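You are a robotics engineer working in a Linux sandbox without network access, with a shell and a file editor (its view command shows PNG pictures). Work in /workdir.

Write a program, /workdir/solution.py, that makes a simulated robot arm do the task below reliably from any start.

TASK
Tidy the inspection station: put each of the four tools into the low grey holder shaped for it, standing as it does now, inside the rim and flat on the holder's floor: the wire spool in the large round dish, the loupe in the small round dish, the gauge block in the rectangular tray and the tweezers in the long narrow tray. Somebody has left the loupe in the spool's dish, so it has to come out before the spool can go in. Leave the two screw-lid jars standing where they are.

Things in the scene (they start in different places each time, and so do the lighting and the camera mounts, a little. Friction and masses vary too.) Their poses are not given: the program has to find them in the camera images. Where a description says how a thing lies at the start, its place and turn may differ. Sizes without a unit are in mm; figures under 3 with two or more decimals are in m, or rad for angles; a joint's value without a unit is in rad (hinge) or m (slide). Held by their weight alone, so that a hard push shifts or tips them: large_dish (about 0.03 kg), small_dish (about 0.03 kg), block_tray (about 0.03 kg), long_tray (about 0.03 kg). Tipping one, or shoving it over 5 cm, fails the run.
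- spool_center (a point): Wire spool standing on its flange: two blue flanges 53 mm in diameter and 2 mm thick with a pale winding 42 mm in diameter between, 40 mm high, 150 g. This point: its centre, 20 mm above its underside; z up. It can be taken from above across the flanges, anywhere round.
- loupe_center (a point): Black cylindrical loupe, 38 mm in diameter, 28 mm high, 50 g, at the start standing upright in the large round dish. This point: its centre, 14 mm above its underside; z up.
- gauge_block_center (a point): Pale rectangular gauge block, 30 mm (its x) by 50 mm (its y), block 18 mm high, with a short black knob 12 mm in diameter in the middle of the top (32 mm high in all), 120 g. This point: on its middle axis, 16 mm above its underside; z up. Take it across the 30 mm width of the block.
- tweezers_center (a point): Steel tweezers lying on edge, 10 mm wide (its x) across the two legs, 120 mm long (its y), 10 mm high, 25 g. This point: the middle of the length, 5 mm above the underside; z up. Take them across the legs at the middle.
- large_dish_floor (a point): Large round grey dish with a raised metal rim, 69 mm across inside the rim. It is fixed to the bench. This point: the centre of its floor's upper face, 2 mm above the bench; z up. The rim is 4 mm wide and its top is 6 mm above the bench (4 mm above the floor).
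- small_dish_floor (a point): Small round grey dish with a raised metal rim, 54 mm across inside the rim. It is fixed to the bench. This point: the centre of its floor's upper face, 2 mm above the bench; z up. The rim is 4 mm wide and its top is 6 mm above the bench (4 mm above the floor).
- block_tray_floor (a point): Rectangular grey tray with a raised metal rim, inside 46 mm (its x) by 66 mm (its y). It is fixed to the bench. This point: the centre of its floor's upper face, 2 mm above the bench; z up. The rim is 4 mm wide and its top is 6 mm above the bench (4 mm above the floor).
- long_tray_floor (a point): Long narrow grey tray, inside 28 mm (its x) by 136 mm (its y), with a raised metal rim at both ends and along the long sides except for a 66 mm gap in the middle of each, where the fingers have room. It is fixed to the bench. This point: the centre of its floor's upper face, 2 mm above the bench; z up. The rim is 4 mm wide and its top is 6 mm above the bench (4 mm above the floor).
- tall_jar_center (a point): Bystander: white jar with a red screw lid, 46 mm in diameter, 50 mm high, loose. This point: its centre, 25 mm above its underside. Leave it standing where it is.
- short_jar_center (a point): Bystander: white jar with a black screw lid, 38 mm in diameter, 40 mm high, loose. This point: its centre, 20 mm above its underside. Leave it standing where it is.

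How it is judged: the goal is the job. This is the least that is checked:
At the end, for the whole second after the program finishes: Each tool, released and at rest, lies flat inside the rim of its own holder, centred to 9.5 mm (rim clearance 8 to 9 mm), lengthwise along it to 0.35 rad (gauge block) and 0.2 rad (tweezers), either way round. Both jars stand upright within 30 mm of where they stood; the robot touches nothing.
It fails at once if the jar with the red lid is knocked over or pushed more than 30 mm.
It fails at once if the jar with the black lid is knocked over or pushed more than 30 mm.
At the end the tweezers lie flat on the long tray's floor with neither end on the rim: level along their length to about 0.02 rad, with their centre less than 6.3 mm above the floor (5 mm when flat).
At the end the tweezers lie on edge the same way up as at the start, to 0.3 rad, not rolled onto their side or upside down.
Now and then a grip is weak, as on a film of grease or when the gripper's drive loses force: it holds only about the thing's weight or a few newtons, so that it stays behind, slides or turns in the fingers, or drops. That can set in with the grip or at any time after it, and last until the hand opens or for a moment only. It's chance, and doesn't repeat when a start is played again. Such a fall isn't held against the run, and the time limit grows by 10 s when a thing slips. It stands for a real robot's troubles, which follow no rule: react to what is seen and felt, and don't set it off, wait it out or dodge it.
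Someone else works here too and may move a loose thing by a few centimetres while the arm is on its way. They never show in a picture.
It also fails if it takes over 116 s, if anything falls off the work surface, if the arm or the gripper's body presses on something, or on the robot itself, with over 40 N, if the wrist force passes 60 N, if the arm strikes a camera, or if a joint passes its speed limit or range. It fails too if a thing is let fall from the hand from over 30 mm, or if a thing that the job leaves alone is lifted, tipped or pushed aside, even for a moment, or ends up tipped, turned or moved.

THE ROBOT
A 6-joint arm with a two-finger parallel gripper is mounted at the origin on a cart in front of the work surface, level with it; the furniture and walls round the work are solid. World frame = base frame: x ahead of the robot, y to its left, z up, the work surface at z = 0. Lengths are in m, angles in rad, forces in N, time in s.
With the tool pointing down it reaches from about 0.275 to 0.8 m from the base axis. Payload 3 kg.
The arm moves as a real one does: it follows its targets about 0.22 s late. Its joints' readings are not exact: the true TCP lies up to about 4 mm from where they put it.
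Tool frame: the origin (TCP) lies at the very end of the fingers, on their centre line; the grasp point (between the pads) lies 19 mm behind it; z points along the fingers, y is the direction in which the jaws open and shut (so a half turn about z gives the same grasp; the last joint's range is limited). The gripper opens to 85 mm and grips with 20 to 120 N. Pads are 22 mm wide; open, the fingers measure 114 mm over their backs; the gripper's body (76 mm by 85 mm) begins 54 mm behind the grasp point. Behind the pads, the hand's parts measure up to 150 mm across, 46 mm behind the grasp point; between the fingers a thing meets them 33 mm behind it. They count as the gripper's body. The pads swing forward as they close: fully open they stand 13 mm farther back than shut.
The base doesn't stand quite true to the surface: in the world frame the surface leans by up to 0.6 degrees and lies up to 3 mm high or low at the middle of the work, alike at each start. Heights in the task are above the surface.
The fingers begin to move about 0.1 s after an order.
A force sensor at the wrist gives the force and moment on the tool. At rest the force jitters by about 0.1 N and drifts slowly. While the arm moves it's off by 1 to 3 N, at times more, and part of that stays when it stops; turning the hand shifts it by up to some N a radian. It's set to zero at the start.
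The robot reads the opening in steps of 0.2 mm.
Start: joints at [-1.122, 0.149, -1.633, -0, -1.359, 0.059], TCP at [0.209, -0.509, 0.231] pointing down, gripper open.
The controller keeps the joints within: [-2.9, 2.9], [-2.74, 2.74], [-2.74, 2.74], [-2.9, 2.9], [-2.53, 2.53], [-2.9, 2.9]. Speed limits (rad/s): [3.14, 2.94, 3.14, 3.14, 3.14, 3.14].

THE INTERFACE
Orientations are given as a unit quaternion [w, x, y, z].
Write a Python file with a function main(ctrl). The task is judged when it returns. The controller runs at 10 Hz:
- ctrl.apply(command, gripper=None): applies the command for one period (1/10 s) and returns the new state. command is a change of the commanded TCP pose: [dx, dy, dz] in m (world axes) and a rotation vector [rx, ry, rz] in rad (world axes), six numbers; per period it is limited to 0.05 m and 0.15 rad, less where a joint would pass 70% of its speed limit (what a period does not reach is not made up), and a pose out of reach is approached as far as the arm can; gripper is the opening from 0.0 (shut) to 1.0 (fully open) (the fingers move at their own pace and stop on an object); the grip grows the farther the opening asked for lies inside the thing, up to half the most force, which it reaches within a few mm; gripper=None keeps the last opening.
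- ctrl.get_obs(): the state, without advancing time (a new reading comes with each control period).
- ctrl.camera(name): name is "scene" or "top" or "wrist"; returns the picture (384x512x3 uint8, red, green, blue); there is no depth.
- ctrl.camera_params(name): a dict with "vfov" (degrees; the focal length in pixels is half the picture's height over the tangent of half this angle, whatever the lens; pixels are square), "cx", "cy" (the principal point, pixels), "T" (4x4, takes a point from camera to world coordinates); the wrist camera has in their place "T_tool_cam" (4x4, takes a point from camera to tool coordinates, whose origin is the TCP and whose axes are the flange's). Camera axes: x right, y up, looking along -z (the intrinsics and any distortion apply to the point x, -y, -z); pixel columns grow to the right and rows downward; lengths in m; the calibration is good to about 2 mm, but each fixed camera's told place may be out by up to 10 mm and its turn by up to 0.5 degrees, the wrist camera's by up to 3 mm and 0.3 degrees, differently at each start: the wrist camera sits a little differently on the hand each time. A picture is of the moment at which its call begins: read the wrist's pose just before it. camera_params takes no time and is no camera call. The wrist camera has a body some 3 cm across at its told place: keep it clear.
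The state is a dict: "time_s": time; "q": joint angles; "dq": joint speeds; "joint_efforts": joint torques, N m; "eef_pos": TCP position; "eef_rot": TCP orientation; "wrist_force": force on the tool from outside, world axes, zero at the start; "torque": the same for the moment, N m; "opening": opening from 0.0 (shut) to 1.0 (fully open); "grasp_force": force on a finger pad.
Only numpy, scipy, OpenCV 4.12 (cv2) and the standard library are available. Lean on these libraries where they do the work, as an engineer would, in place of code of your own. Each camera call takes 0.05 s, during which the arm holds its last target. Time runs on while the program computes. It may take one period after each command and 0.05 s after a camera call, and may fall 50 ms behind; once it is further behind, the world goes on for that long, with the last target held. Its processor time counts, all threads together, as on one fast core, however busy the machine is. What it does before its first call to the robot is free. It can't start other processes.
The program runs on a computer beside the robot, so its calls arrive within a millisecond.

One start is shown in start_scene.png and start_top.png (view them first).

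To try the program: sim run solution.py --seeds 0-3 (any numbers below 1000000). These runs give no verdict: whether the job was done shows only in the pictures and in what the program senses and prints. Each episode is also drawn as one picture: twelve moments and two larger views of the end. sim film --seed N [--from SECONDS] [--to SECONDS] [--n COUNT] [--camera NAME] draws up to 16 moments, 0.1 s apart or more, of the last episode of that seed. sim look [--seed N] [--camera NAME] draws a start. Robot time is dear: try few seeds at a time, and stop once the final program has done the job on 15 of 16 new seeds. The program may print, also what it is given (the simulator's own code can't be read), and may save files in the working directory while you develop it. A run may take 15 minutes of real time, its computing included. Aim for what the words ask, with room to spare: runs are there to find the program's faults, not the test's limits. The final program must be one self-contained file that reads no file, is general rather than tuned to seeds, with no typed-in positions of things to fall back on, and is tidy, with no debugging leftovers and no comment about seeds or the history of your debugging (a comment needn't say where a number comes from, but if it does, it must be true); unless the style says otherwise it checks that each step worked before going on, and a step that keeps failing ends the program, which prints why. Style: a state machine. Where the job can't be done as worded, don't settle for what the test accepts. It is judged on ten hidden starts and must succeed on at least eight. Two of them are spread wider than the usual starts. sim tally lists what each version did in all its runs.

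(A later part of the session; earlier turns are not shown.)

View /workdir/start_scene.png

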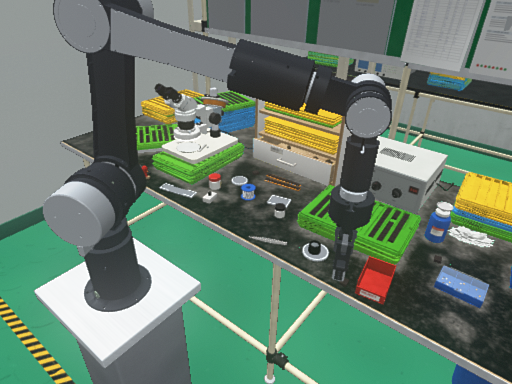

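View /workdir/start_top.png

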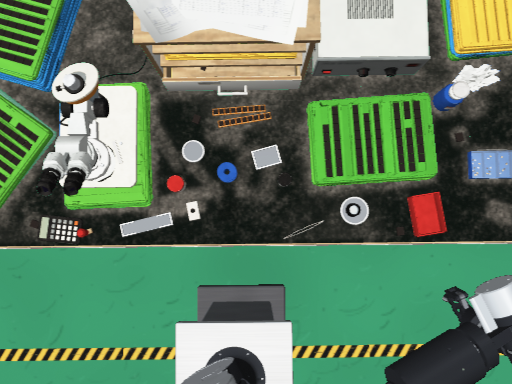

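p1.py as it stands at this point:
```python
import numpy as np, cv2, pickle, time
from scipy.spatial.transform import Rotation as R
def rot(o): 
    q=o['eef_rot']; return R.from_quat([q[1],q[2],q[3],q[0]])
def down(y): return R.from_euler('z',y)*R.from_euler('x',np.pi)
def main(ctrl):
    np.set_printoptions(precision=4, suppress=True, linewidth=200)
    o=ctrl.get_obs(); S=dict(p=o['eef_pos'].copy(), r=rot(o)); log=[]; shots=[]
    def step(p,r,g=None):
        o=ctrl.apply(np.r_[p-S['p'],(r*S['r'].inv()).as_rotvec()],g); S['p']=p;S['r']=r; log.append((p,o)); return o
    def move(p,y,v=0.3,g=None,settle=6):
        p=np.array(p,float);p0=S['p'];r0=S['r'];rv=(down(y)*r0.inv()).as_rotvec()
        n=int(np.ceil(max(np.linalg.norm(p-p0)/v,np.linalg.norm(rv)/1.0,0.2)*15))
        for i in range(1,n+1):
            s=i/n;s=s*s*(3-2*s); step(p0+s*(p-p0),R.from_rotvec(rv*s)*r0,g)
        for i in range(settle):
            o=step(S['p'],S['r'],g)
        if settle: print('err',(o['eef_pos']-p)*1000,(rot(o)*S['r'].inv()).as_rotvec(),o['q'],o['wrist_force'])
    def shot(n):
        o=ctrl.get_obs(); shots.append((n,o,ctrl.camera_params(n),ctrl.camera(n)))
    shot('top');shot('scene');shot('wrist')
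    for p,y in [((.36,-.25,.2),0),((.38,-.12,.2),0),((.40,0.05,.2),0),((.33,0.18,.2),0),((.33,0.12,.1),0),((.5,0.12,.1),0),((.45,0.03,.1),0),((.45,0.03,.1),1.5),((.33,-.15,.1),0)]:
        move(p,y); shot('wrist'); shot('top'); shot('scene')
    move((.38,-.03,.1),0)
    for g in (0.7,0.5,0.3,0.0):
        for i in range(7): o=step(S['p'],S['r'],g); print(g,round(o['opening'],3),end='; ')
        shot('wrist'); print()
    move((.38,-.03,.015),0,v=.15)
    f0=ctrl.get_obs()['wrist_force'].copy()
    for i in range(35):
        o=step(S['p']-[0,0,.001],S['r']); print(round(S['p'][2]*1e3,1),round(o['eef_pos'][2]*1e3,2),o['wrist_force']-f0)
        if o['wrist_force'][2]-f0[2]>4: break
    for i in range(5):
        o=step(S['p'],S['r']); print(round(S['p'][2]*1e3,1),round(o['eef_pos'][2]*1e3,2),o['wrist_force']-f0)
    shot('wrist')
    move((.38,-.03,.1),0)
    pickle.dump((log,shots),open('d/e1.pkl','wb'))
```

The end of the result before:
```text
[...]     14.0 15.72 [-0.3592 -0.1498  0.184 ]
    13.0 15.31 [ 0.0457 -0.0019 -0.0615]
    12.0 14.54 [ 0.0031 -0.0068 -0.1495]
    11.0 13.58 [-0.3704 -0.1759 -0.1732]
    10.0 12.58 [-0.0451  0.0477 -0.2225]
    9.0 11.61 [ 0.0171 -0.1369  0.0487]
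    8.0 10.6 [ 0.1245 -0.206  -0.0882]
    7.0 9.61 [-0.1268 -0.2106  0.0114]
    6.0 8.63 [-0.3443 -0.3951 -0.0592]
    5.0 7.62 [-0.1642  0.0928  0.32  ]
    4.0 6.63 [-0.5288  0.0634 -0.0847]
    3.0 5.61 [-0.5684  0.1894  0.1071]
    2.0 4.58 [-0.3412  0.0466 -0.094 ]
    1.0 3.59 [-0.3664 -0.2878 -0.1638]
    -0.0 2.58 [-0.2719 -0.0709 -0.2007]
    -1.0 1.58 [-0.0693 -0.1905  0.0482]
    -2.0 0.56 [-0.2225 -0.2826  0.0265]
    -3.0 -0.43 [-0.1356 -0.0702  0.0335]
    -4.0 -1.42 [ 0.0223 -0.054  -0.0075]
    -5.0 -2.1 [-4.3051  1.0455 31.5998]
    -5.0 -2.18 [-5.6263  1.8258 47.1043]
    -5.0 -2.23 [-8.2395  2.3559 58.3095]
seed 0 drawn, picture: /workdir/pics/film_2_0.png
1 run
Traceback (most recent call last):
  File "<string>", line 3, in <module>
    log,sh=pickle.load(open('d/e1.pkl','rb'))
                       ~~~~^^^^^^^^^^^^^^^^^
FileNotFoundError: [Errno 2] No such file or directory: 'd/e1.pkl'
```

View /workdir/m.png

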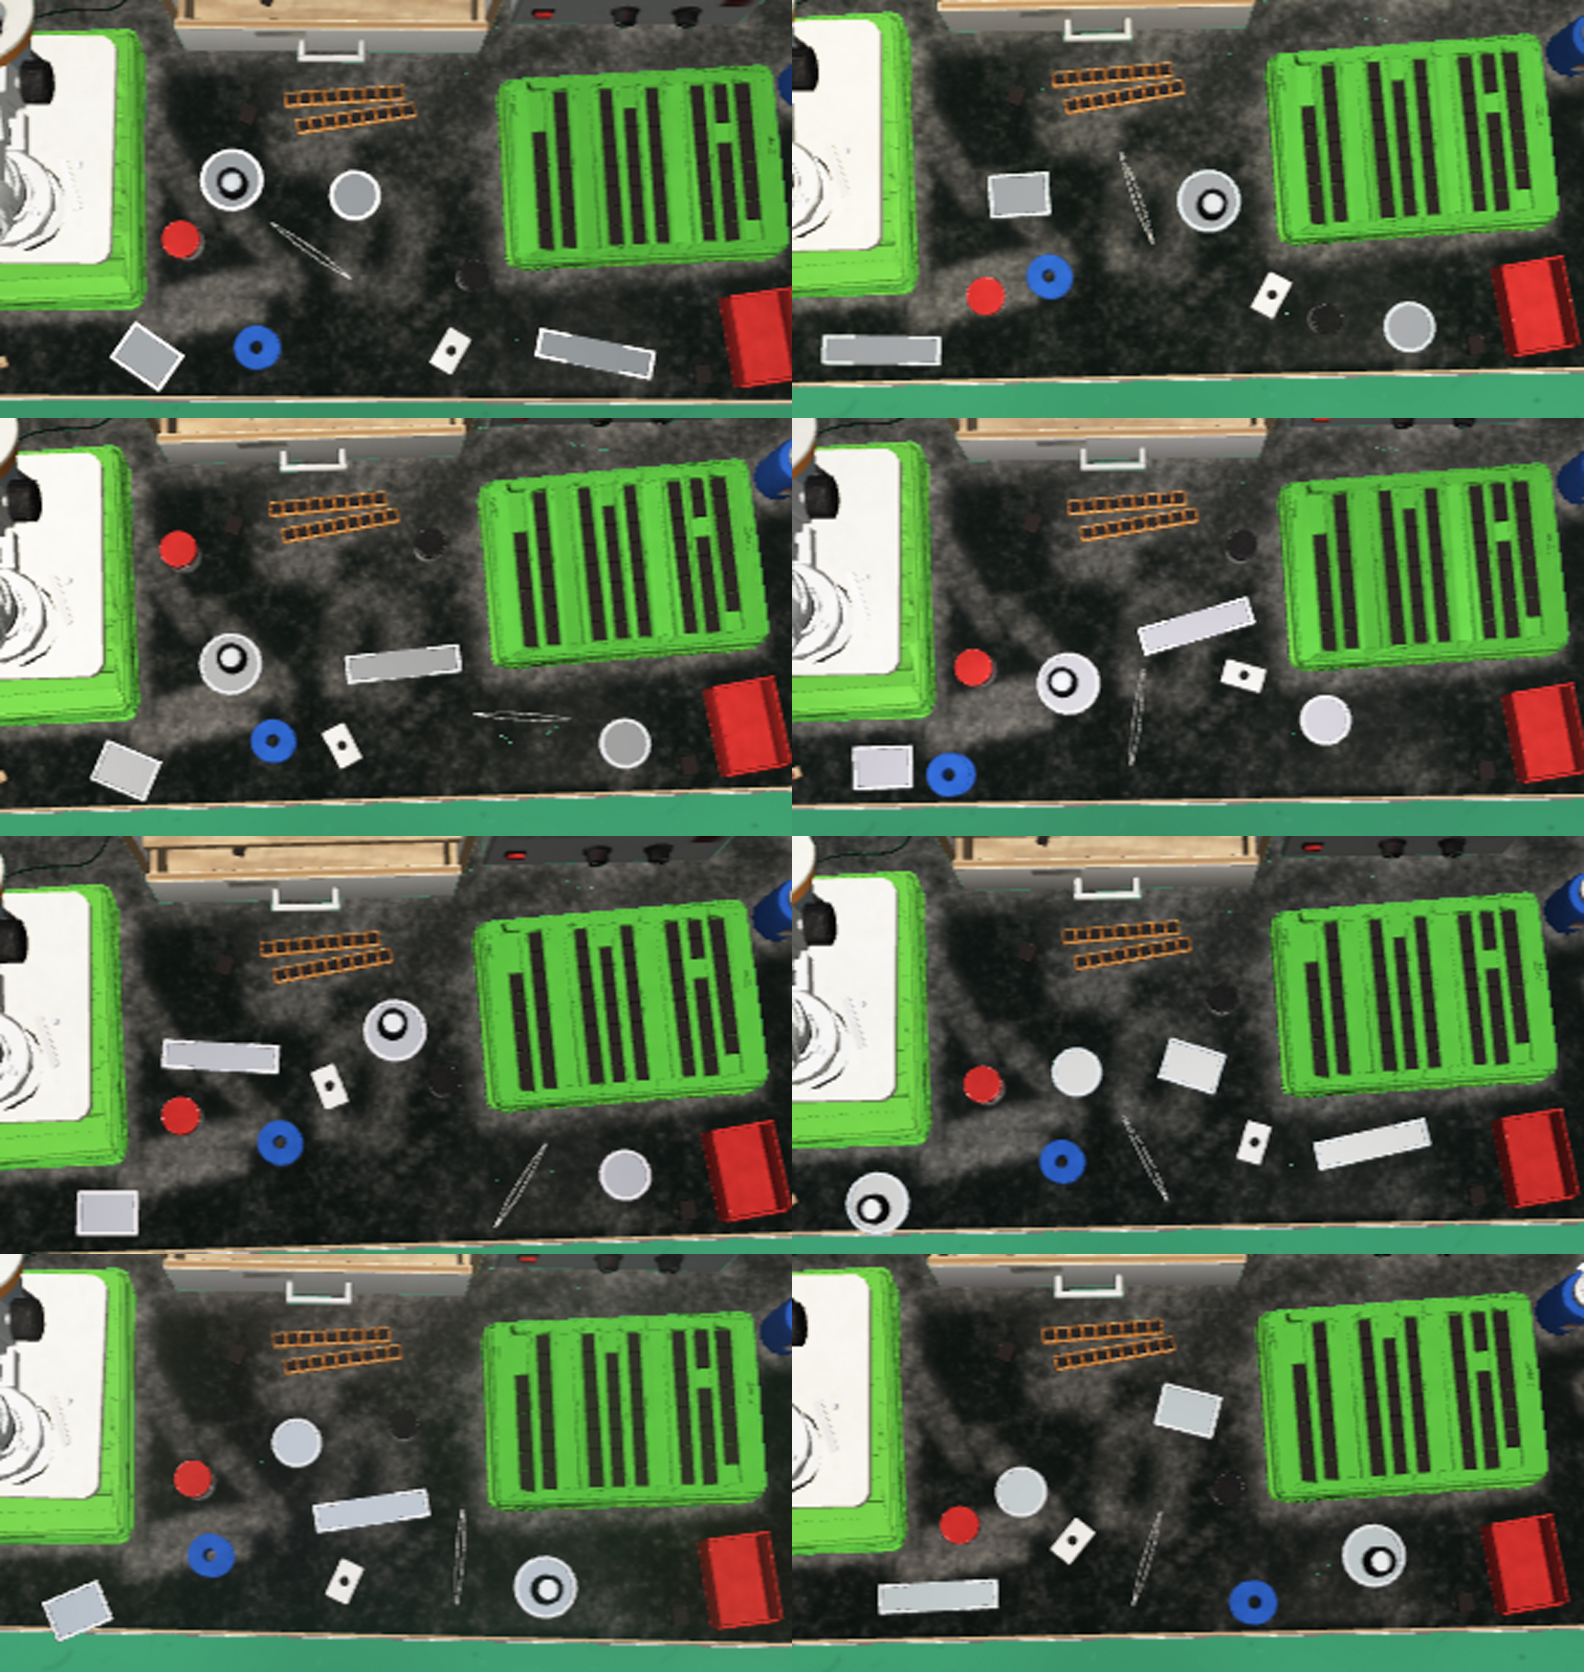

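```bash
cd /workdir; python3 - <<'E'
s=open('p1.py').read()
a=s.index("    move((.38,-.03,.015)")
s=s[:a]+'''    pickle.dump((log,shots),open('d/e1.pkl','wb'))
    for xy in ((.38,-.03),(.56,-.06),(.33,-.15)):
        move((*xy,.07),0,settle=0)
        move((*xy,.004),0,v=.15)
        f0=ctrl.get_obs()['wrist_force'].copy()
        for i in range(35):
            o=step(S['p']-[0,0,.0005],S['r'])
            if o['wrist_force'][2]-f0[2]>2: break
        print('touch',S['p'],o['eef_pos'],o['wrist_force']-f0)
        for i in range(4):
            o=step(S['p']+[0,0,.003*(i==0)],S['r']); print(round(S['p'][2]*1e3,1),round(o['eef_pos'][2]*1e3,2),o['wrist_force']-f0)
        move((*xy,.07),0,settle=0)
'''
open('p1.py','w').write(s)
E
sim run p1.py --seeds 0 | tail -24
python3 -c "
import pickle,cv2,numpy as np
log,sh=pickle.load(open('d/e1.pkl','rb'))
I=[s[3][...,::-1] for s in sh if s[0]=='wrist'][1:]
I=I[:9]+[I[9],I[11],I[12]]
cv2.imwrite('m.png',np.vstack([np.hstack(I[i:i+3]) for i in range(0,12,3)]))"
```

View /workdir/m.png

```text
    0.7 1.0; 0.7 0.858; 0.7 0.706; 0.7 0.701; 0.7 0.701; 0.7 0.701; 0.7 0.701; 
    0.5 0.701; 0.5 0.546; 0.5 0.5; 0.5 0.5; 0.5 0.5; 0.5 0.5; 0.5 0.5; 
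    0.3 0.5; 0.3 0.345; 0.3 0.299; 0.3 0.299; 0.3 0.299; 0.3 0.299; 0.3 0.299; 
    0.0 0.299; 0.0 0.144; 0.0 0.003; 0.0 0.0; 0.0 0.0; 0.0 0.0; 0.0 0.0; 
    err [ 0.323  -0.5034  0.8801] [-0.0009 -0.0016  0.0008] [ 0.0057  0.0104 -2.2907 -0.0012 -0.839   0.0057] [-1.0192 -0.3399  0.2386]
    touch [ 0.38  -0.03  -0.004] [ 0.3801 -0.0301 -0.0021] [-2.0285  0.9788 19.8196]
    -1.0 -2.08 [-2.1794  1.1774 25.7117]
    -1.0 -2.07 [-2.2128  1.4017 25.7173]
    -1.0 -2.07 [-2.223   1.1994 25.7606]
    -1.0 -2.08 [-2.2151  1.2431 25.8303]
    err [ 0.3288 -0.2041  0.9197] [ 0.0002 -0.0016 -0.0003] [-0.0497  0.4326 -1.7793  0.0004 -0.9281 -0.0497] [-0.8078 -0.2219  0.2041]
    touch [ 0.56  -0.06  -0.004] [ 0.5601 -0.0602 -0.002 ] [-1.895   0.6683  9.8397]
    -1.0 -2.02 [-1.8447  0.6562 10.017 ]
    -1.0 -2.0 [-1.8824  0.677   9.8631]
    -1.0 -1.99 [-1.8932  0.6547  9.9072]
    -1.0 -2.01 [-1.869   0.6971  9.9996]
    err [ 0.2516 -0.289   0.8542] [-0.0002 -0.0014  0.0001] [-0.338  -0.0399 -2.3401  0.0004 -0.8399 -0.3383] [-0.6815 -0.0228  0.1467]
    touch [ 0.33   -0.15   -0.0135] [ 0.3301 -0.1503 -0.0119] [ 0.0232 -0.1632  0.0605]
    -10.5 -12.36 [ 0.1173 -0.1474 -0.0306]
    -10.5 -12.37 [ 0.0336 -0.2703 -0.0235]
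    -10.5 -12.37 [-0.0485 -0.3122 -0.0978]
    -10.5 -12.36 [ 0.1787 -0.4201 -0.1658]
seed 0 drawn, picture: /workdir/pics/film_3_0.png
1 run
```

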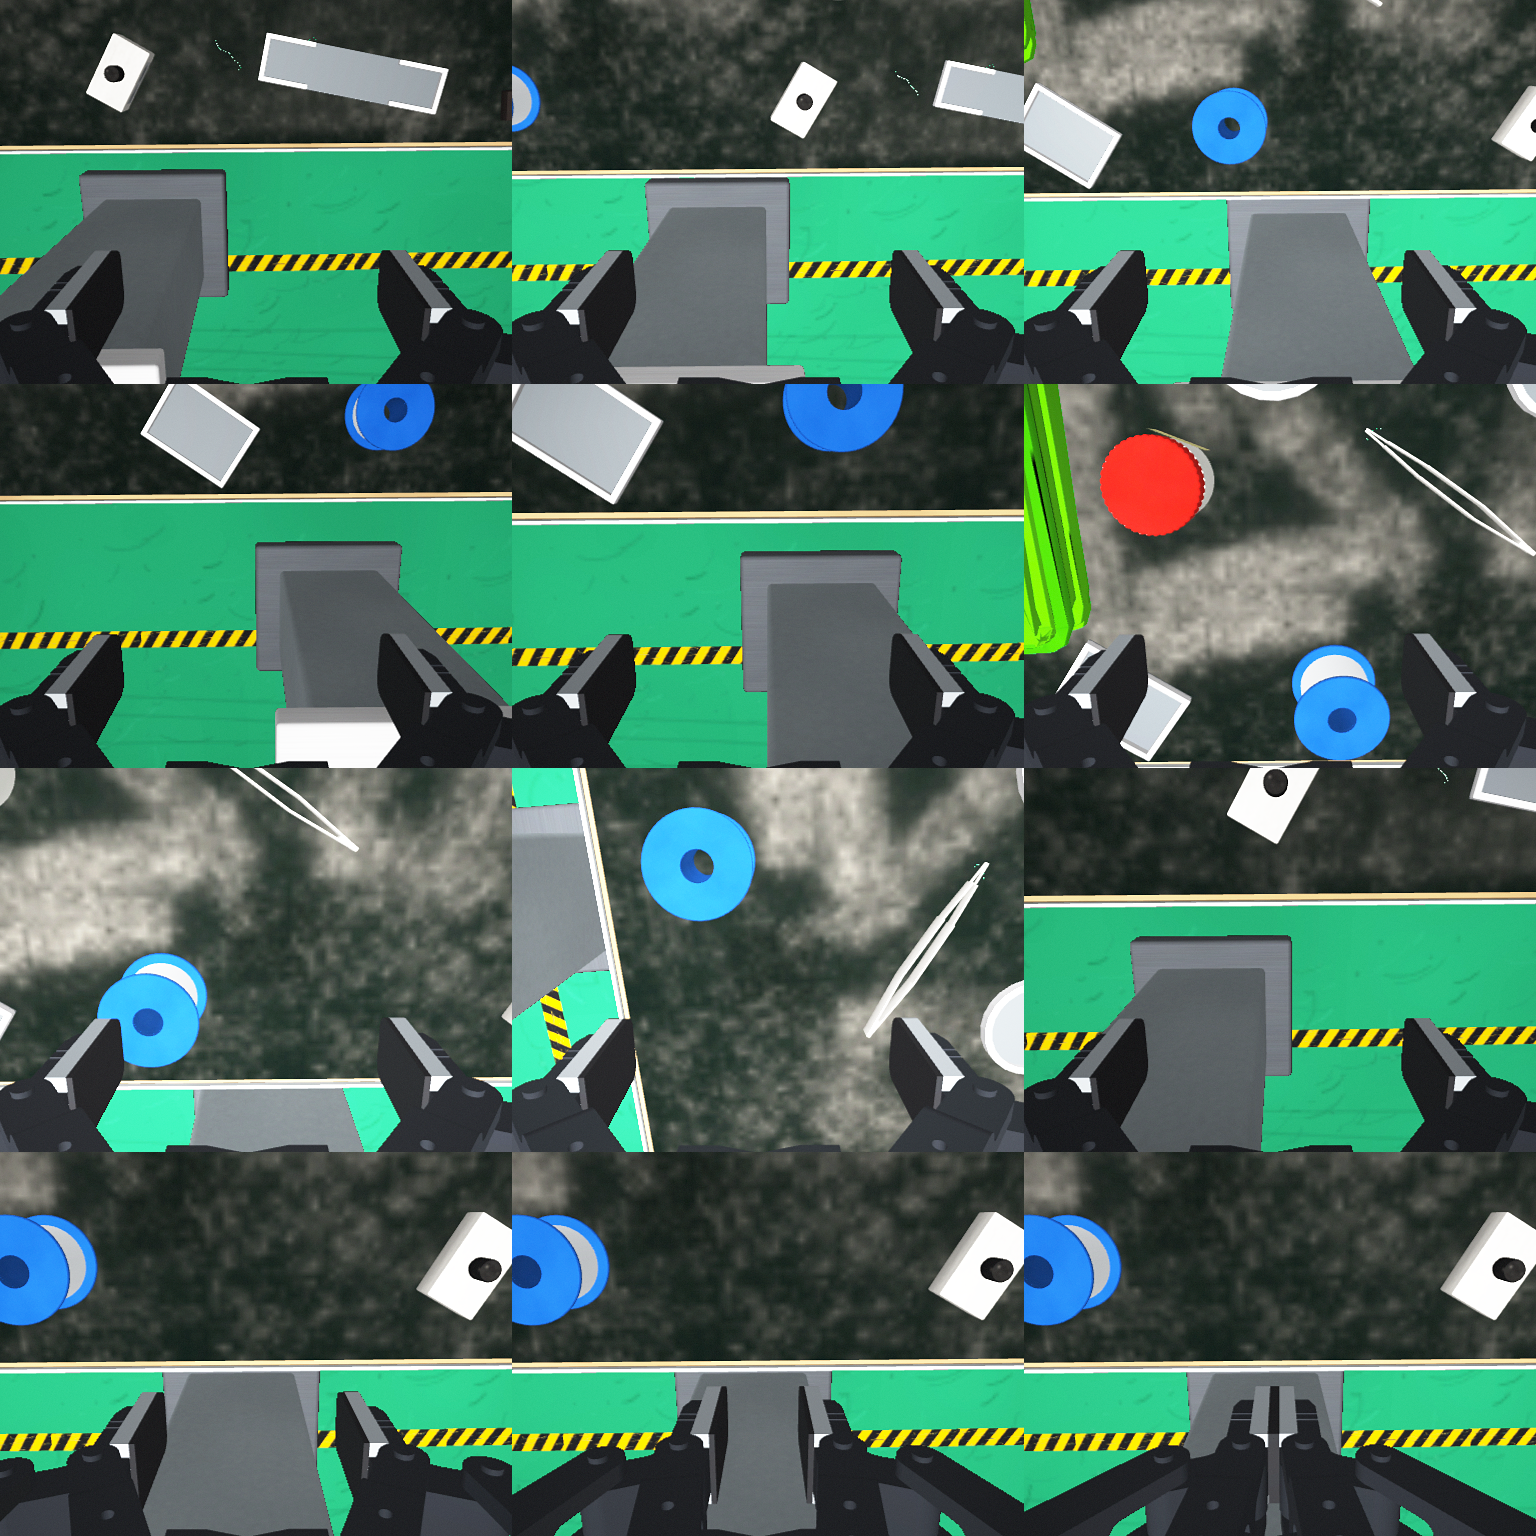

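```bash
cd /workdir; python3 -c "
import pickle,cv2,numpy as np
np.set_printoptions(precision=2, suppress=True, linewidth=200)
log,sh=pickle.load(open('d/e1.pkl','rb'))
for p,o in log[:135]: print(round(o['time_s'],2),p*1e3,o['eef_pos']*1e3,o['wrist_force'],o['torque'])
I=[s[3][...,::-1] for s in sh if s[0]!='wrist']
cv2.imwrite('m.png',np.vstack([np.hstack([cv2.resize(I[i],None,fx=1.6,fy=1.6) for i in ii]) for ii in ((0,1),(8,9),(12,13))]))"
```

View /workdir/m.png

```text
0.25 [ 210.28 -506.21  230.5 ] [ 208.91 -508.49  230.74] [-0.06 -0.11  0.  ] [ 0.01  0.01 -0.  ]
0.35 [ 214.11 -499.65  229.71] [ 208.92 -508.5   230.73] [0.01 0.4  0.17] [-0.    0.01 -0.  ]
0.45 [ 220.12 -489.37  228.49] [ 210.33 -506.69  231.08] [-0.04 -0.59  0.75] [-0.05  0.03 -0.01]
0.55 [ 228.   -475.89  226.89] [ 214.04 -499.18  230.05] [-0.54  0.09 -1.11] [-0.01  0.02  0.  ]
0.65 [ 237.42 -459.76  224.97] [ 220.41 -488.66  228.7 ] [-0.76  0.94  0.06] [-0.02  0.01  0.01]
0.75 [ 248.1  -441.49  222.79] [ 228.38 -475.36  227.38] [-2.24 -1.3   0.8 ] [ 0.01  0.02 -0.01]
0.85 [ 259.7  -421.64  220.43] [ 237.69 -459.92  225.69] [-0.14 -1.56  0.2 ] [-0.01  0.01 -0.01]
0.95 [ 271.93 -400.71  217.94] [ 248.13 -442.31  223.65] [-1.15 -1.22 -0.99] [-0.01  0.03  0.  ]
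1.05 [ 284.47 -379.26  215.38] [ 259.48 -423.08  221.43] [-0.48  0.16  0.41] [-0.01  0.02 -0.  ]
1.15 [ 297.   -357.8   212.83] [ 271.5  -402.73  219.07] [ 0.26  0.01 -0.05] [-0.01  0.01  0.01]
1.25 [ 309.23 -336.88  210.34] [ 283.84 -381.81  216.64] [-0.96  0.07  0.07] [-0.    0.03 -0.  ]
1.35 [ 320.83 -317.02  207.98] [ 296.16 -360.83  214.21] [-1.29  1.29 -2.02] [-0.    0.01 -0.  ]
1.45 [ 331.51 -298.76  205.8 ] [ 308.18 -340.3   211.8 ] [-0.71 -1.51 -0.19] [-0.    0.03  0.01]
1.55 [ 340.93 -282.62  203.88] [ 319.56 -320.74  209.5 ] [-0.86  0.95  0.3 ] [-0.    0.02  0.  ]
1.65 [ 348.81 -269.15  202.28] [ 330.03 -302.71  207.39] [-0.31  0.86  1.2 ] [ 0.01  0.03 -0.  ]
1.75 [ 354.82 -258.87  201.06] [ 339.26 -286.68  205.51] [-0.77  0.93 -0.44] [0.01 0.03 0.02]
1.85 [ 358.65 -252.31  200.27] [ 346.97 -273.22  203.92] [ 0.06 -0.27 -0.57] [0.01 0.01 0.  ]
1.95 [ 360. -250.  200.] [ 352.93 -262.86  202.63] [ 0.57  0.09 -0.57] [0.02 0.01 0.01]
2.05 [ 360. -250.  200.] [ 356.83 -256.15  201.64] [ 0.26  0.14 -0.04] [0.   0.02 0.  ]
2.15 [ 360. -250.  200.] [ 358.75 -252.71  201.06] [-1.04  0.28 -0.53] [-0.01  0.02  0.  ]
2.25 [ 360. -250.  200.] [ 359.5  -251.36  200.77] [-0.89 -0.17  0.12] [-0.01  0.03  0.  ]
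2.35 [ 360. -250.  200.] [ 359.77 -250.85  200.65] [-0.92 -0.32 -0.15] [-0.01  0.04  0.01]
2.45 [ 360. -250.  200.] [ 359.86 -250.65  200.6 ] [-1.04 -0.13 -0.24] [-0.02  0.03  0.01]
2.55 [ 360. -250.  200.] [ 359.91 -250.54  200.57] [-0.95 -0.38 -0.29] [-0.01  0.03 -0.  ]
2.8 [ 361.11 -242.8   200.  ] [ 360.04 -250.2   200.54] [-0.67 -0.62 -0.44] [-0.04  0.04  0.01]
2.9 [ 363.97 -224.23  200.  ] [ 360.57 -247.36  200.4 ] [-0.61 -1.43  0.19] [-0.06  0.03  0.01]
3.0 [ 367.87 -198.83  200.  ] [ 362.39 -238.07  200.19] [-1.62 -2.55  0.37] [-0.07  0.04  0.  ]
3.1 [ 372.13 -171.17  200.  ] [ 365.85 -221.33  200.2 ] [-0.08  0.27  0.47] [-0.06  0.06  0.01]
3.2 [ 376.03 -145.77  200.  ] [ 370.52 -199.24  200.35] [-1.31 -1.26 -0.23] [-0.03  0.05  0.01]
3.3 [ 378.89 -127.2   200.  ] [ 374.79 -174.73  200.58] [-0.54 -0.83 -0.4 ] [-0.    0.03  0.01]
3.4 [ 380. -120.  200.] [ 378.16 -152.1   200.73] [-1.39 -0.45  0.58] [0.03 0.05 0.02]
3.5 [ 380. -120.  200.] [ 380.51 -135.61  200.84] [-0.14  0.82 -0.83] [0.04 0.02 0.01]
3.6 [ 380. -120.  200.] [ 381.14 -126.56  200.87] [-1.21  0.24 -0.89] [ 0.01  0.04 -0.  ]
3.7 [ 380. -120.  200.] [ 380.91 -122.79  200.73] [-0.87 -0.28  0.02] [-0.    0.03  0.01]
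3.8 [ 380. -120.  200.] [ 380.69 -121.47  200.55] [-0.7  -0.44 -0.05] [-0.03  0.04  0.01]
3.9 [ 380. -120.  200.] [ 380.41 -120.96  200.46] [-0.76 -0.58 -0.31] [-0.01  0.03  0.01]
4.0 [ 380. -120.  200.] [ 380.29 -120.75  200.5 ] [-1.11 -0.19 -0.11] [-0.02  0.04  0.01]
4.25 [ 380.69 -114.17  200.  ] [ 380.17 -120.23  200.5 ] [-0.75 -0.68  0.17] [-0.03  0.01  0.  ]
4.35 [382.52 -98.55 200.  ] [ 380.43 -117.85  200.46] [-0.91 -1.39 -0.68] [-0.06  0.04  0.01]
4.45 [385.19 -75.93 200.  ] [ 381.41 -109.96  200.41] [-0.45 -0.58 -0.78] [-0.07  0.04  0.01]
4.55 [388.34 -49.11 200.  ] [383.34 -95.23 200.43] [ 0.03  0.15 -0.99] [-0.05  0.04  0.  ]
4.65 [391.66 -20.89 200.  ] [386.14 -74.69 200.53] [-0.12 -0.89 -0.49] [-0.04  0.03  0.01]
4.75 [394.81   5.93 200.  ] [389.39 -50.21 200.64] [-1.48 -1.8   0.83] [-0.02  0.03  0.02]
4.85 [397.48  28.55 200.  ] [391.87 -24.19 200.64] [-0.38 -1.25 -0.61] [-0.01  0.02  0.01]
4.95 [399.31  44.17 200.  ] [392.56   0.56 200.34] [-0.28  0.11  0.08] [0.   0.03 0.01]
5.05 [400.  50. 200.] [393.18  21.42 199.71] [-0.87 -0.2  -0.57] [0.04 0.02 0.01]
5.15 [400.  50. 200.] [394.21  35.99 199.75] [-2.49 -0.24 -1.23] [0.04 0.04 0.01]
5.25 [400.  50. 200.] [395.43  43.84 200.03] [-0.84 -1.02  0.16] [0.01 0.02 0.01]
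5.35 [400.  50. 200.] [396.97  47.19 200.28] [-0.76  0.    0.34] [-0.    0.02  0.  ]
5.45 [400.  50. 200.] [398.42  48.57 200.3 ] [-0.92 -0.41  0.12] [-0.    0.02  0.02]
5.55 [400.  50. 200.] [399.01  49.07 200.32] [-0.82 -0.35  0.25] [-0.01  0.03 -0.  ]
5.65 [400.  50. 200.] [399.44  49.36 200.37] [-1.09 -0.3   0.05] [-0.01  0.02  0.  ]
5.9 [396.99  55.59 200.  ] [399.84  49.88 200.46] [-0.8  -0.93  0.12] [-0.04  0.02  0.  ]
6.0 [389.06  70.31 200.  ] [399.53  52.37 200.47] [-0.1  -0.47  0.42] [-0.04  0.02  0.  ]
6.1 [377.85  91.13 200.  ] [397.95  60.46 200.98] [ 0.23 -0.46  0.59] [-0.05 -0.02  0.01]
6.2 [365. 115. 200.] [391.59  74.67 201.07] [-0.82 -1.06  0.44] [-0.05  0.01 -0.  ]
6.3 [352.15 138.87 200.  ] [382.53  94.08 201.17] [-1.76 -2.05  0.09] [-0.02  0.01  0.01]
6.4 [340.94 159.69 200.  ] [370.93 116.04 201.38] [-1.16 -0.24 -0.97] [-0.01  0.05  0.01]
6.5 [333.01 174.41 200.  ] [359.23 138.1  201.56] [-2.59 -0.55 -0.76] [-0.01  0.04  0.  ]
6.6 [330. 180. 200.] [348.73 157.29 201.65] [-1.66 -0.45 -0.44] [0.02 0.05 0.  ]
6.7 [330. 180. 200.] [341.07 170.78 201.67] [0.35 0.14 0.7 ] [0.03 0.05 0.01]
6.8 [330. 180. 200.] [335.99 177.36 201.37] [-1.29 -0.16 -0.25] [0.01 0.05 0.01]
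6.9 [330. 180. 200.] [332.9  179.31 200.86] [-1.18 -0.17  0.72] [-0.01  0.04  0.01]
7.0 [330. 180. 200.] [331.56 179.8  200.69] [-0.91 -0.11  0.01] [-0.01  0.03  0.  ]
7.1 [330. 180. 200.] [330.94 179.88 200.67] [-0.81 -0.09  0.1 ] [-0.    0.03  0.02]
7.2 [330. 180. 200.] [330.57 179.88 200.62] [-0.83 -0.1  -0.04] [-0.01  0.01  0.  ]
7.45 [330.   175.56 192.59] [330.05 179.79 200.37] [-0.58  0.05  0.14] [-0.02  0.01  0.01]
7.55 [330.   164.44 174.07] [327.99 178.43 197.52] [-0.53  0.52  0.51] [0.04 0.05 0.01]
7.65 [330. 150. 150.] [327.95 174.2  187.89] [-1.75 -0.04  0.45] [0.03 0.02 0.01]
7.75 [330.   135.56 125.93] [328.86 164.56 171.76] [-1.85  0.29  0.83] [0.   0.01 0.01]
7.85 [330.   124.44 107.41] [329.48 152.31 152.72] [0.02 0.07 0.72] [-0.01  0.02  0.01]
7.95 [330. 120. 100.] [329.72 140.08 132.72] [-1.31 -0.06  0.2 ] [-0.03  0.03 -0.01]
8.05 [330. 120. 100.] [329.2  130.45 116.97] [-1.23 -0.07 -1.48] [-0.03  0.03  0.  ]
8.15 [330. 120. 100.] [329.33 124.95 108.29] [-1.62 -0.98 -0.53] [-0.03  0.03  0.01]
8.25 [330. 120. 100.] [329.91 122.43 104.41] [-0.76 -0.76 -0.07] [-0.01  0.02  0.01]
8.35 [330. 120. 100.] [330.18 121.25 102.61] [-1.18 -0.77  0.4 ] [-0.01  0.02  0.01]
8.45 [330. 120. 100.] [330.19 120.62 101.64] [-1.14 -0.23  0.23] [-0.    0.02  0.01]
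8.55 [330. 120. 100.] [330.12 120.3  101.12] [-0.8  -0.23 -0.06] [0.   0.03 0.01]
8.8 [335.83 120.   100.  ] [330.08 119.92 100.54] [-0.68 -0.07  0.1 ] [-0.01  0.02  0.  ]
8.9 [351.45 120.   100.  ] [329.97 118.78  98.41] [-1.65 -0.73 -0.59] [-0.02  0.08  0.01]
9.0 [374.07 120.   100.  ] [336.61 118.37  97.65] [-1.97 -1.17  0.56] [-0.01  0.1  -0.  ]
9.1 [400.89 120.   100.  ] [352.49 119.2   99.04] [-2.17 -0.66 -0.03] [-0.02  0.07  0.01]
9.2 [429.11 120.   100.  ] [373.19 119.58  99.61] [-1.07 -1.29 -0.68] [-0.01  0.06  0.01]
9.3 [455.93 120.   100.  ] [397.76 119.82  99.86] [-1.48 -0.79 -0.82] [-0.    0.05  0.01]
9.4 [478.55 120.   100.  ] [423.93 119.9   99.84] [-2.31 -0.5   1.51] [-0.02  0.03  0.02]
9.5 [494.17 120.   100.  ] [449.29 119.91  99.48] [-1.36 -0.15  0.42] [-0.01  0.02  0.02]
9.6 [500. 120. 100.] [471.23 119.89  98.8 ] [ 1.38 -1.22  1.67] [-0.02 -0.02  0.01]
9.7 [500. 120. 100.] [486.51 119.81  97.93] [ 0.09 -0.02 -0.31] [-0.02 -0.02  0.01]
9.8 [500. 120. 100.] [494.03 119.58  97.8 ] [-0.51 -0.17  0.03] [-0.   -0.    0.01]
9.9 [500. 120. 100.] [496.95 119.52  98.8 ] [-1.26 -0.05 -0.16] [-0.02  0.02  0.01]
10.0 [500. 120. 100.] [498.63 119.76  99.83] [-0.91 -0.11 -0.21] [-0.02  0.03  0.01]
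10.1 [500. 120. 100.] [499.37 119.91 100.35] [-0.82 -0.2   0.06] [-0.    0.03  0.01]
10.2 [500. 120. 100.] [499.7  119.95 100.47] [-0.92 -0.13 -0.08] [-0.    0.02  0.01]
10.45 [496.3  113.33 100.  ] [499.96 119.77 100.48] [-0.99  0.17 -0.2 ] [0.01 0.04 0.01]
10.55 [487.04  96.67 100.  ] [500.33 117.67 100.45] [0.   0.39 0.5 ] [ 0.05 -0.    0.02]
10.65 [475.  75. 100.] [495.45 108.97  99.41] [ 0.43 -0.26  0.68] [ 0.05 -0.    0.01]
10.75 [462.96  53.33 100.  ] [484.88  92.72  99.12] [-0.86 -1.45  1.07] [0.03 0.04 0.01]
10.85 [453.7   36.67 100.  ] [474.21  73.81  99.81] [-1.47 -1.46 -0.96] [0.01 0.03 0.01]
10.95 [450.  30. 100.] [464.27  55.42 100.3 ] [ 0.16 -1.53 -0.12] [-0.05  0.04  0.  ]
11.05 [450.  30. 100.] [456.81  41.62 100.61] [ 0.19 -0.57  0.04] [-0.05  0.05  0.02]
11.15 [450.  30. 100.] [453.08  34.23 100.89] [-1.54 -0.53 -0.38] [-0.03  0.05  0.01]
11.25 [450.  30. 100.] [451.57  31.27 100.89] [-0.92 -0.23 -0.01] [-0.02  0.04  0.01]
11.35 [450.  30. 100.] [450.86  30.26 100.68] [-1.13 -0.25 -0.11] [-0.01  0.04  0.02]
11.45 [450.  30. 100.] [450.45  29.91 100.53] [-0.94 -0.23 -0.37] [0.   0.03 0.01]
11.55 [450.  30. 100.] [450.27  29.76 100.5 ] [-0.76 -0.03 -0.16] [-0.01  0.04  0.02]
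11.8 [450.  30. 100.] [450.18  29.56 100.57] [-0.69 -0.08 -0.04] [-0.    0.03  0.01]
11.9 [450.  30. 100.] [450.15  29.5  100.57] [-0.46 -0.29 -0.21] [-0.    0.02  0.01]
12.0 [450.  30. 100.] [450.17  29.47 100.59] [-0.55 -0.48 -0.38] [-0.01  0.03  0.  ]
12.1 [450.  30. 100.] [450.17  29.44 100.59] [-0.75 -0.22 -0.32] [-0.    0.03 -0.  ]
12.2 [450.  30. 100.] [450.18  29.44 100.6 ] [-0.66 -0.6   0.43] [-0.01  0.02  0.01]
12.3 [450.  30. 100.] [450.17  29.42 100.6 ] [-1.08  0.02 -0.31] [-0.01  0.02  0.  ]
12.4 [450.  30. 100.] [450.17  29.39 100.58] [-1.59  0.06 -0.7 ] [-0.01  0.03  0.02]
12.5 [450.  30. 100.] [450.17  29.37 100.58] [-0.94  0.48 -0.21] [-0.01  0.03  0.01]
12.6 [450.  30. 100.] [450.18  29.34 100.59] [-0.58  0.44  0.39] [-0.    0.01  0.01]
12.7 [450.  30. 100.] [450.16  29.33 100.57] [-1.11 -1.32  0.02] [0.   0.03 0.02]
12.8 [450.  30. 100.] [450.18  29.29 100.59] [-1.31 -0.2  -0.05] [-0.02  0.03 -0.  ]
12.9 [450.  30. 100.] [450.17  29.26 100.59] [-1.1  -0.57 -0.53] [-0.02  0.04  0.01]
13.0 [450.  30. 100.] [450.19  29.24 100.59] [-0.67 -1.39  0.11] [-0.01  0.03  0.  ]
13.1 [450.  30. 100.] [450.18  29.21 100.6 ] [-0.58  0.01 -0.46] [-0.02  0.02  0.01]
13.2 [450.  30. 100.] [450.2   29.18 100.61] [-1.04 -0.78  0.44] [-0.04  0.02  0.01]
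13.3 [450.  30. 100.] [450.19  29.16 100.59] [-0.05 -0.95 -0.6 ] [-0.03  0.02  0.01]
13.4 [450.  30. 100.] [450.19  29.15 100.59] [-0.55 -0.83 -0.16] [-0.03  0.04  0.01]
13.5 [450.  30. 100.] [450.2   29.13 100.61] [-1.14 -0.56 -0.23] [-0.03  0.02  0.02]
13.6 [450.  30. 100.] [450.19  29.11 100.59] [-0.81 -0.83 -0.77] [-0.04  0.03  0.02]
13.7 [450.  30. 100.] [450.19  29.1  100.59] [-0.69 -1.16 -0.19] [-0.03  0.02  0.  ]
13.8 [450.  30. 100.] [450.19  29.09 100.6 ] [-1.1  -1.87  0.58] [-0.05  0.02  0.03]
13.9 [450.  30. 100.] [450.2   29.09 100.59] [-1.2  -1.35  0.16] [-0.03  0.03  0.02]
14.0 [450.  30. 100.] [450.18  29.09 100.58] [-0.79 -0.7   0.54] [-0.03  0.01  0.01]
14.1 [450.  30. 100.] [450.19  29.07 100.58] [-0.85 -0.86  0.5 ] [-0.04  0.02  0.02]
14.2 [450.  30. 100.] [450.2   29.08 100.6 ] [-0.59 -1.03  0.01] [-0.03  0.02  0.03]
14.3 [450.  30. 100.] [450.19  29.07 100.59] [-0.62 -0.98  0.02] [-0.03  0.03  0.02]
14.4 [450.  30. 100.] [450.09  29.57 100.52] [-0.48 -1.4  -0.13] [-0.03  0.01  0.01]
14.5 [450.  30. 100.] [450.05  29.64 100.49] [-0.6  -1.15  0.04] [-0.04  0.02  0.01]
14.6 [450.  30. 100.] [450.07  29.63 100.51] [-0.59 -1.14  0.05] [-0.05  0.02  0.01]
14.85 [449.34  29.01 100.  ] [450.06  29.64 100.49] [-0.62 -1.38 -0.01] [-0.05  0.03  0.01]
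```

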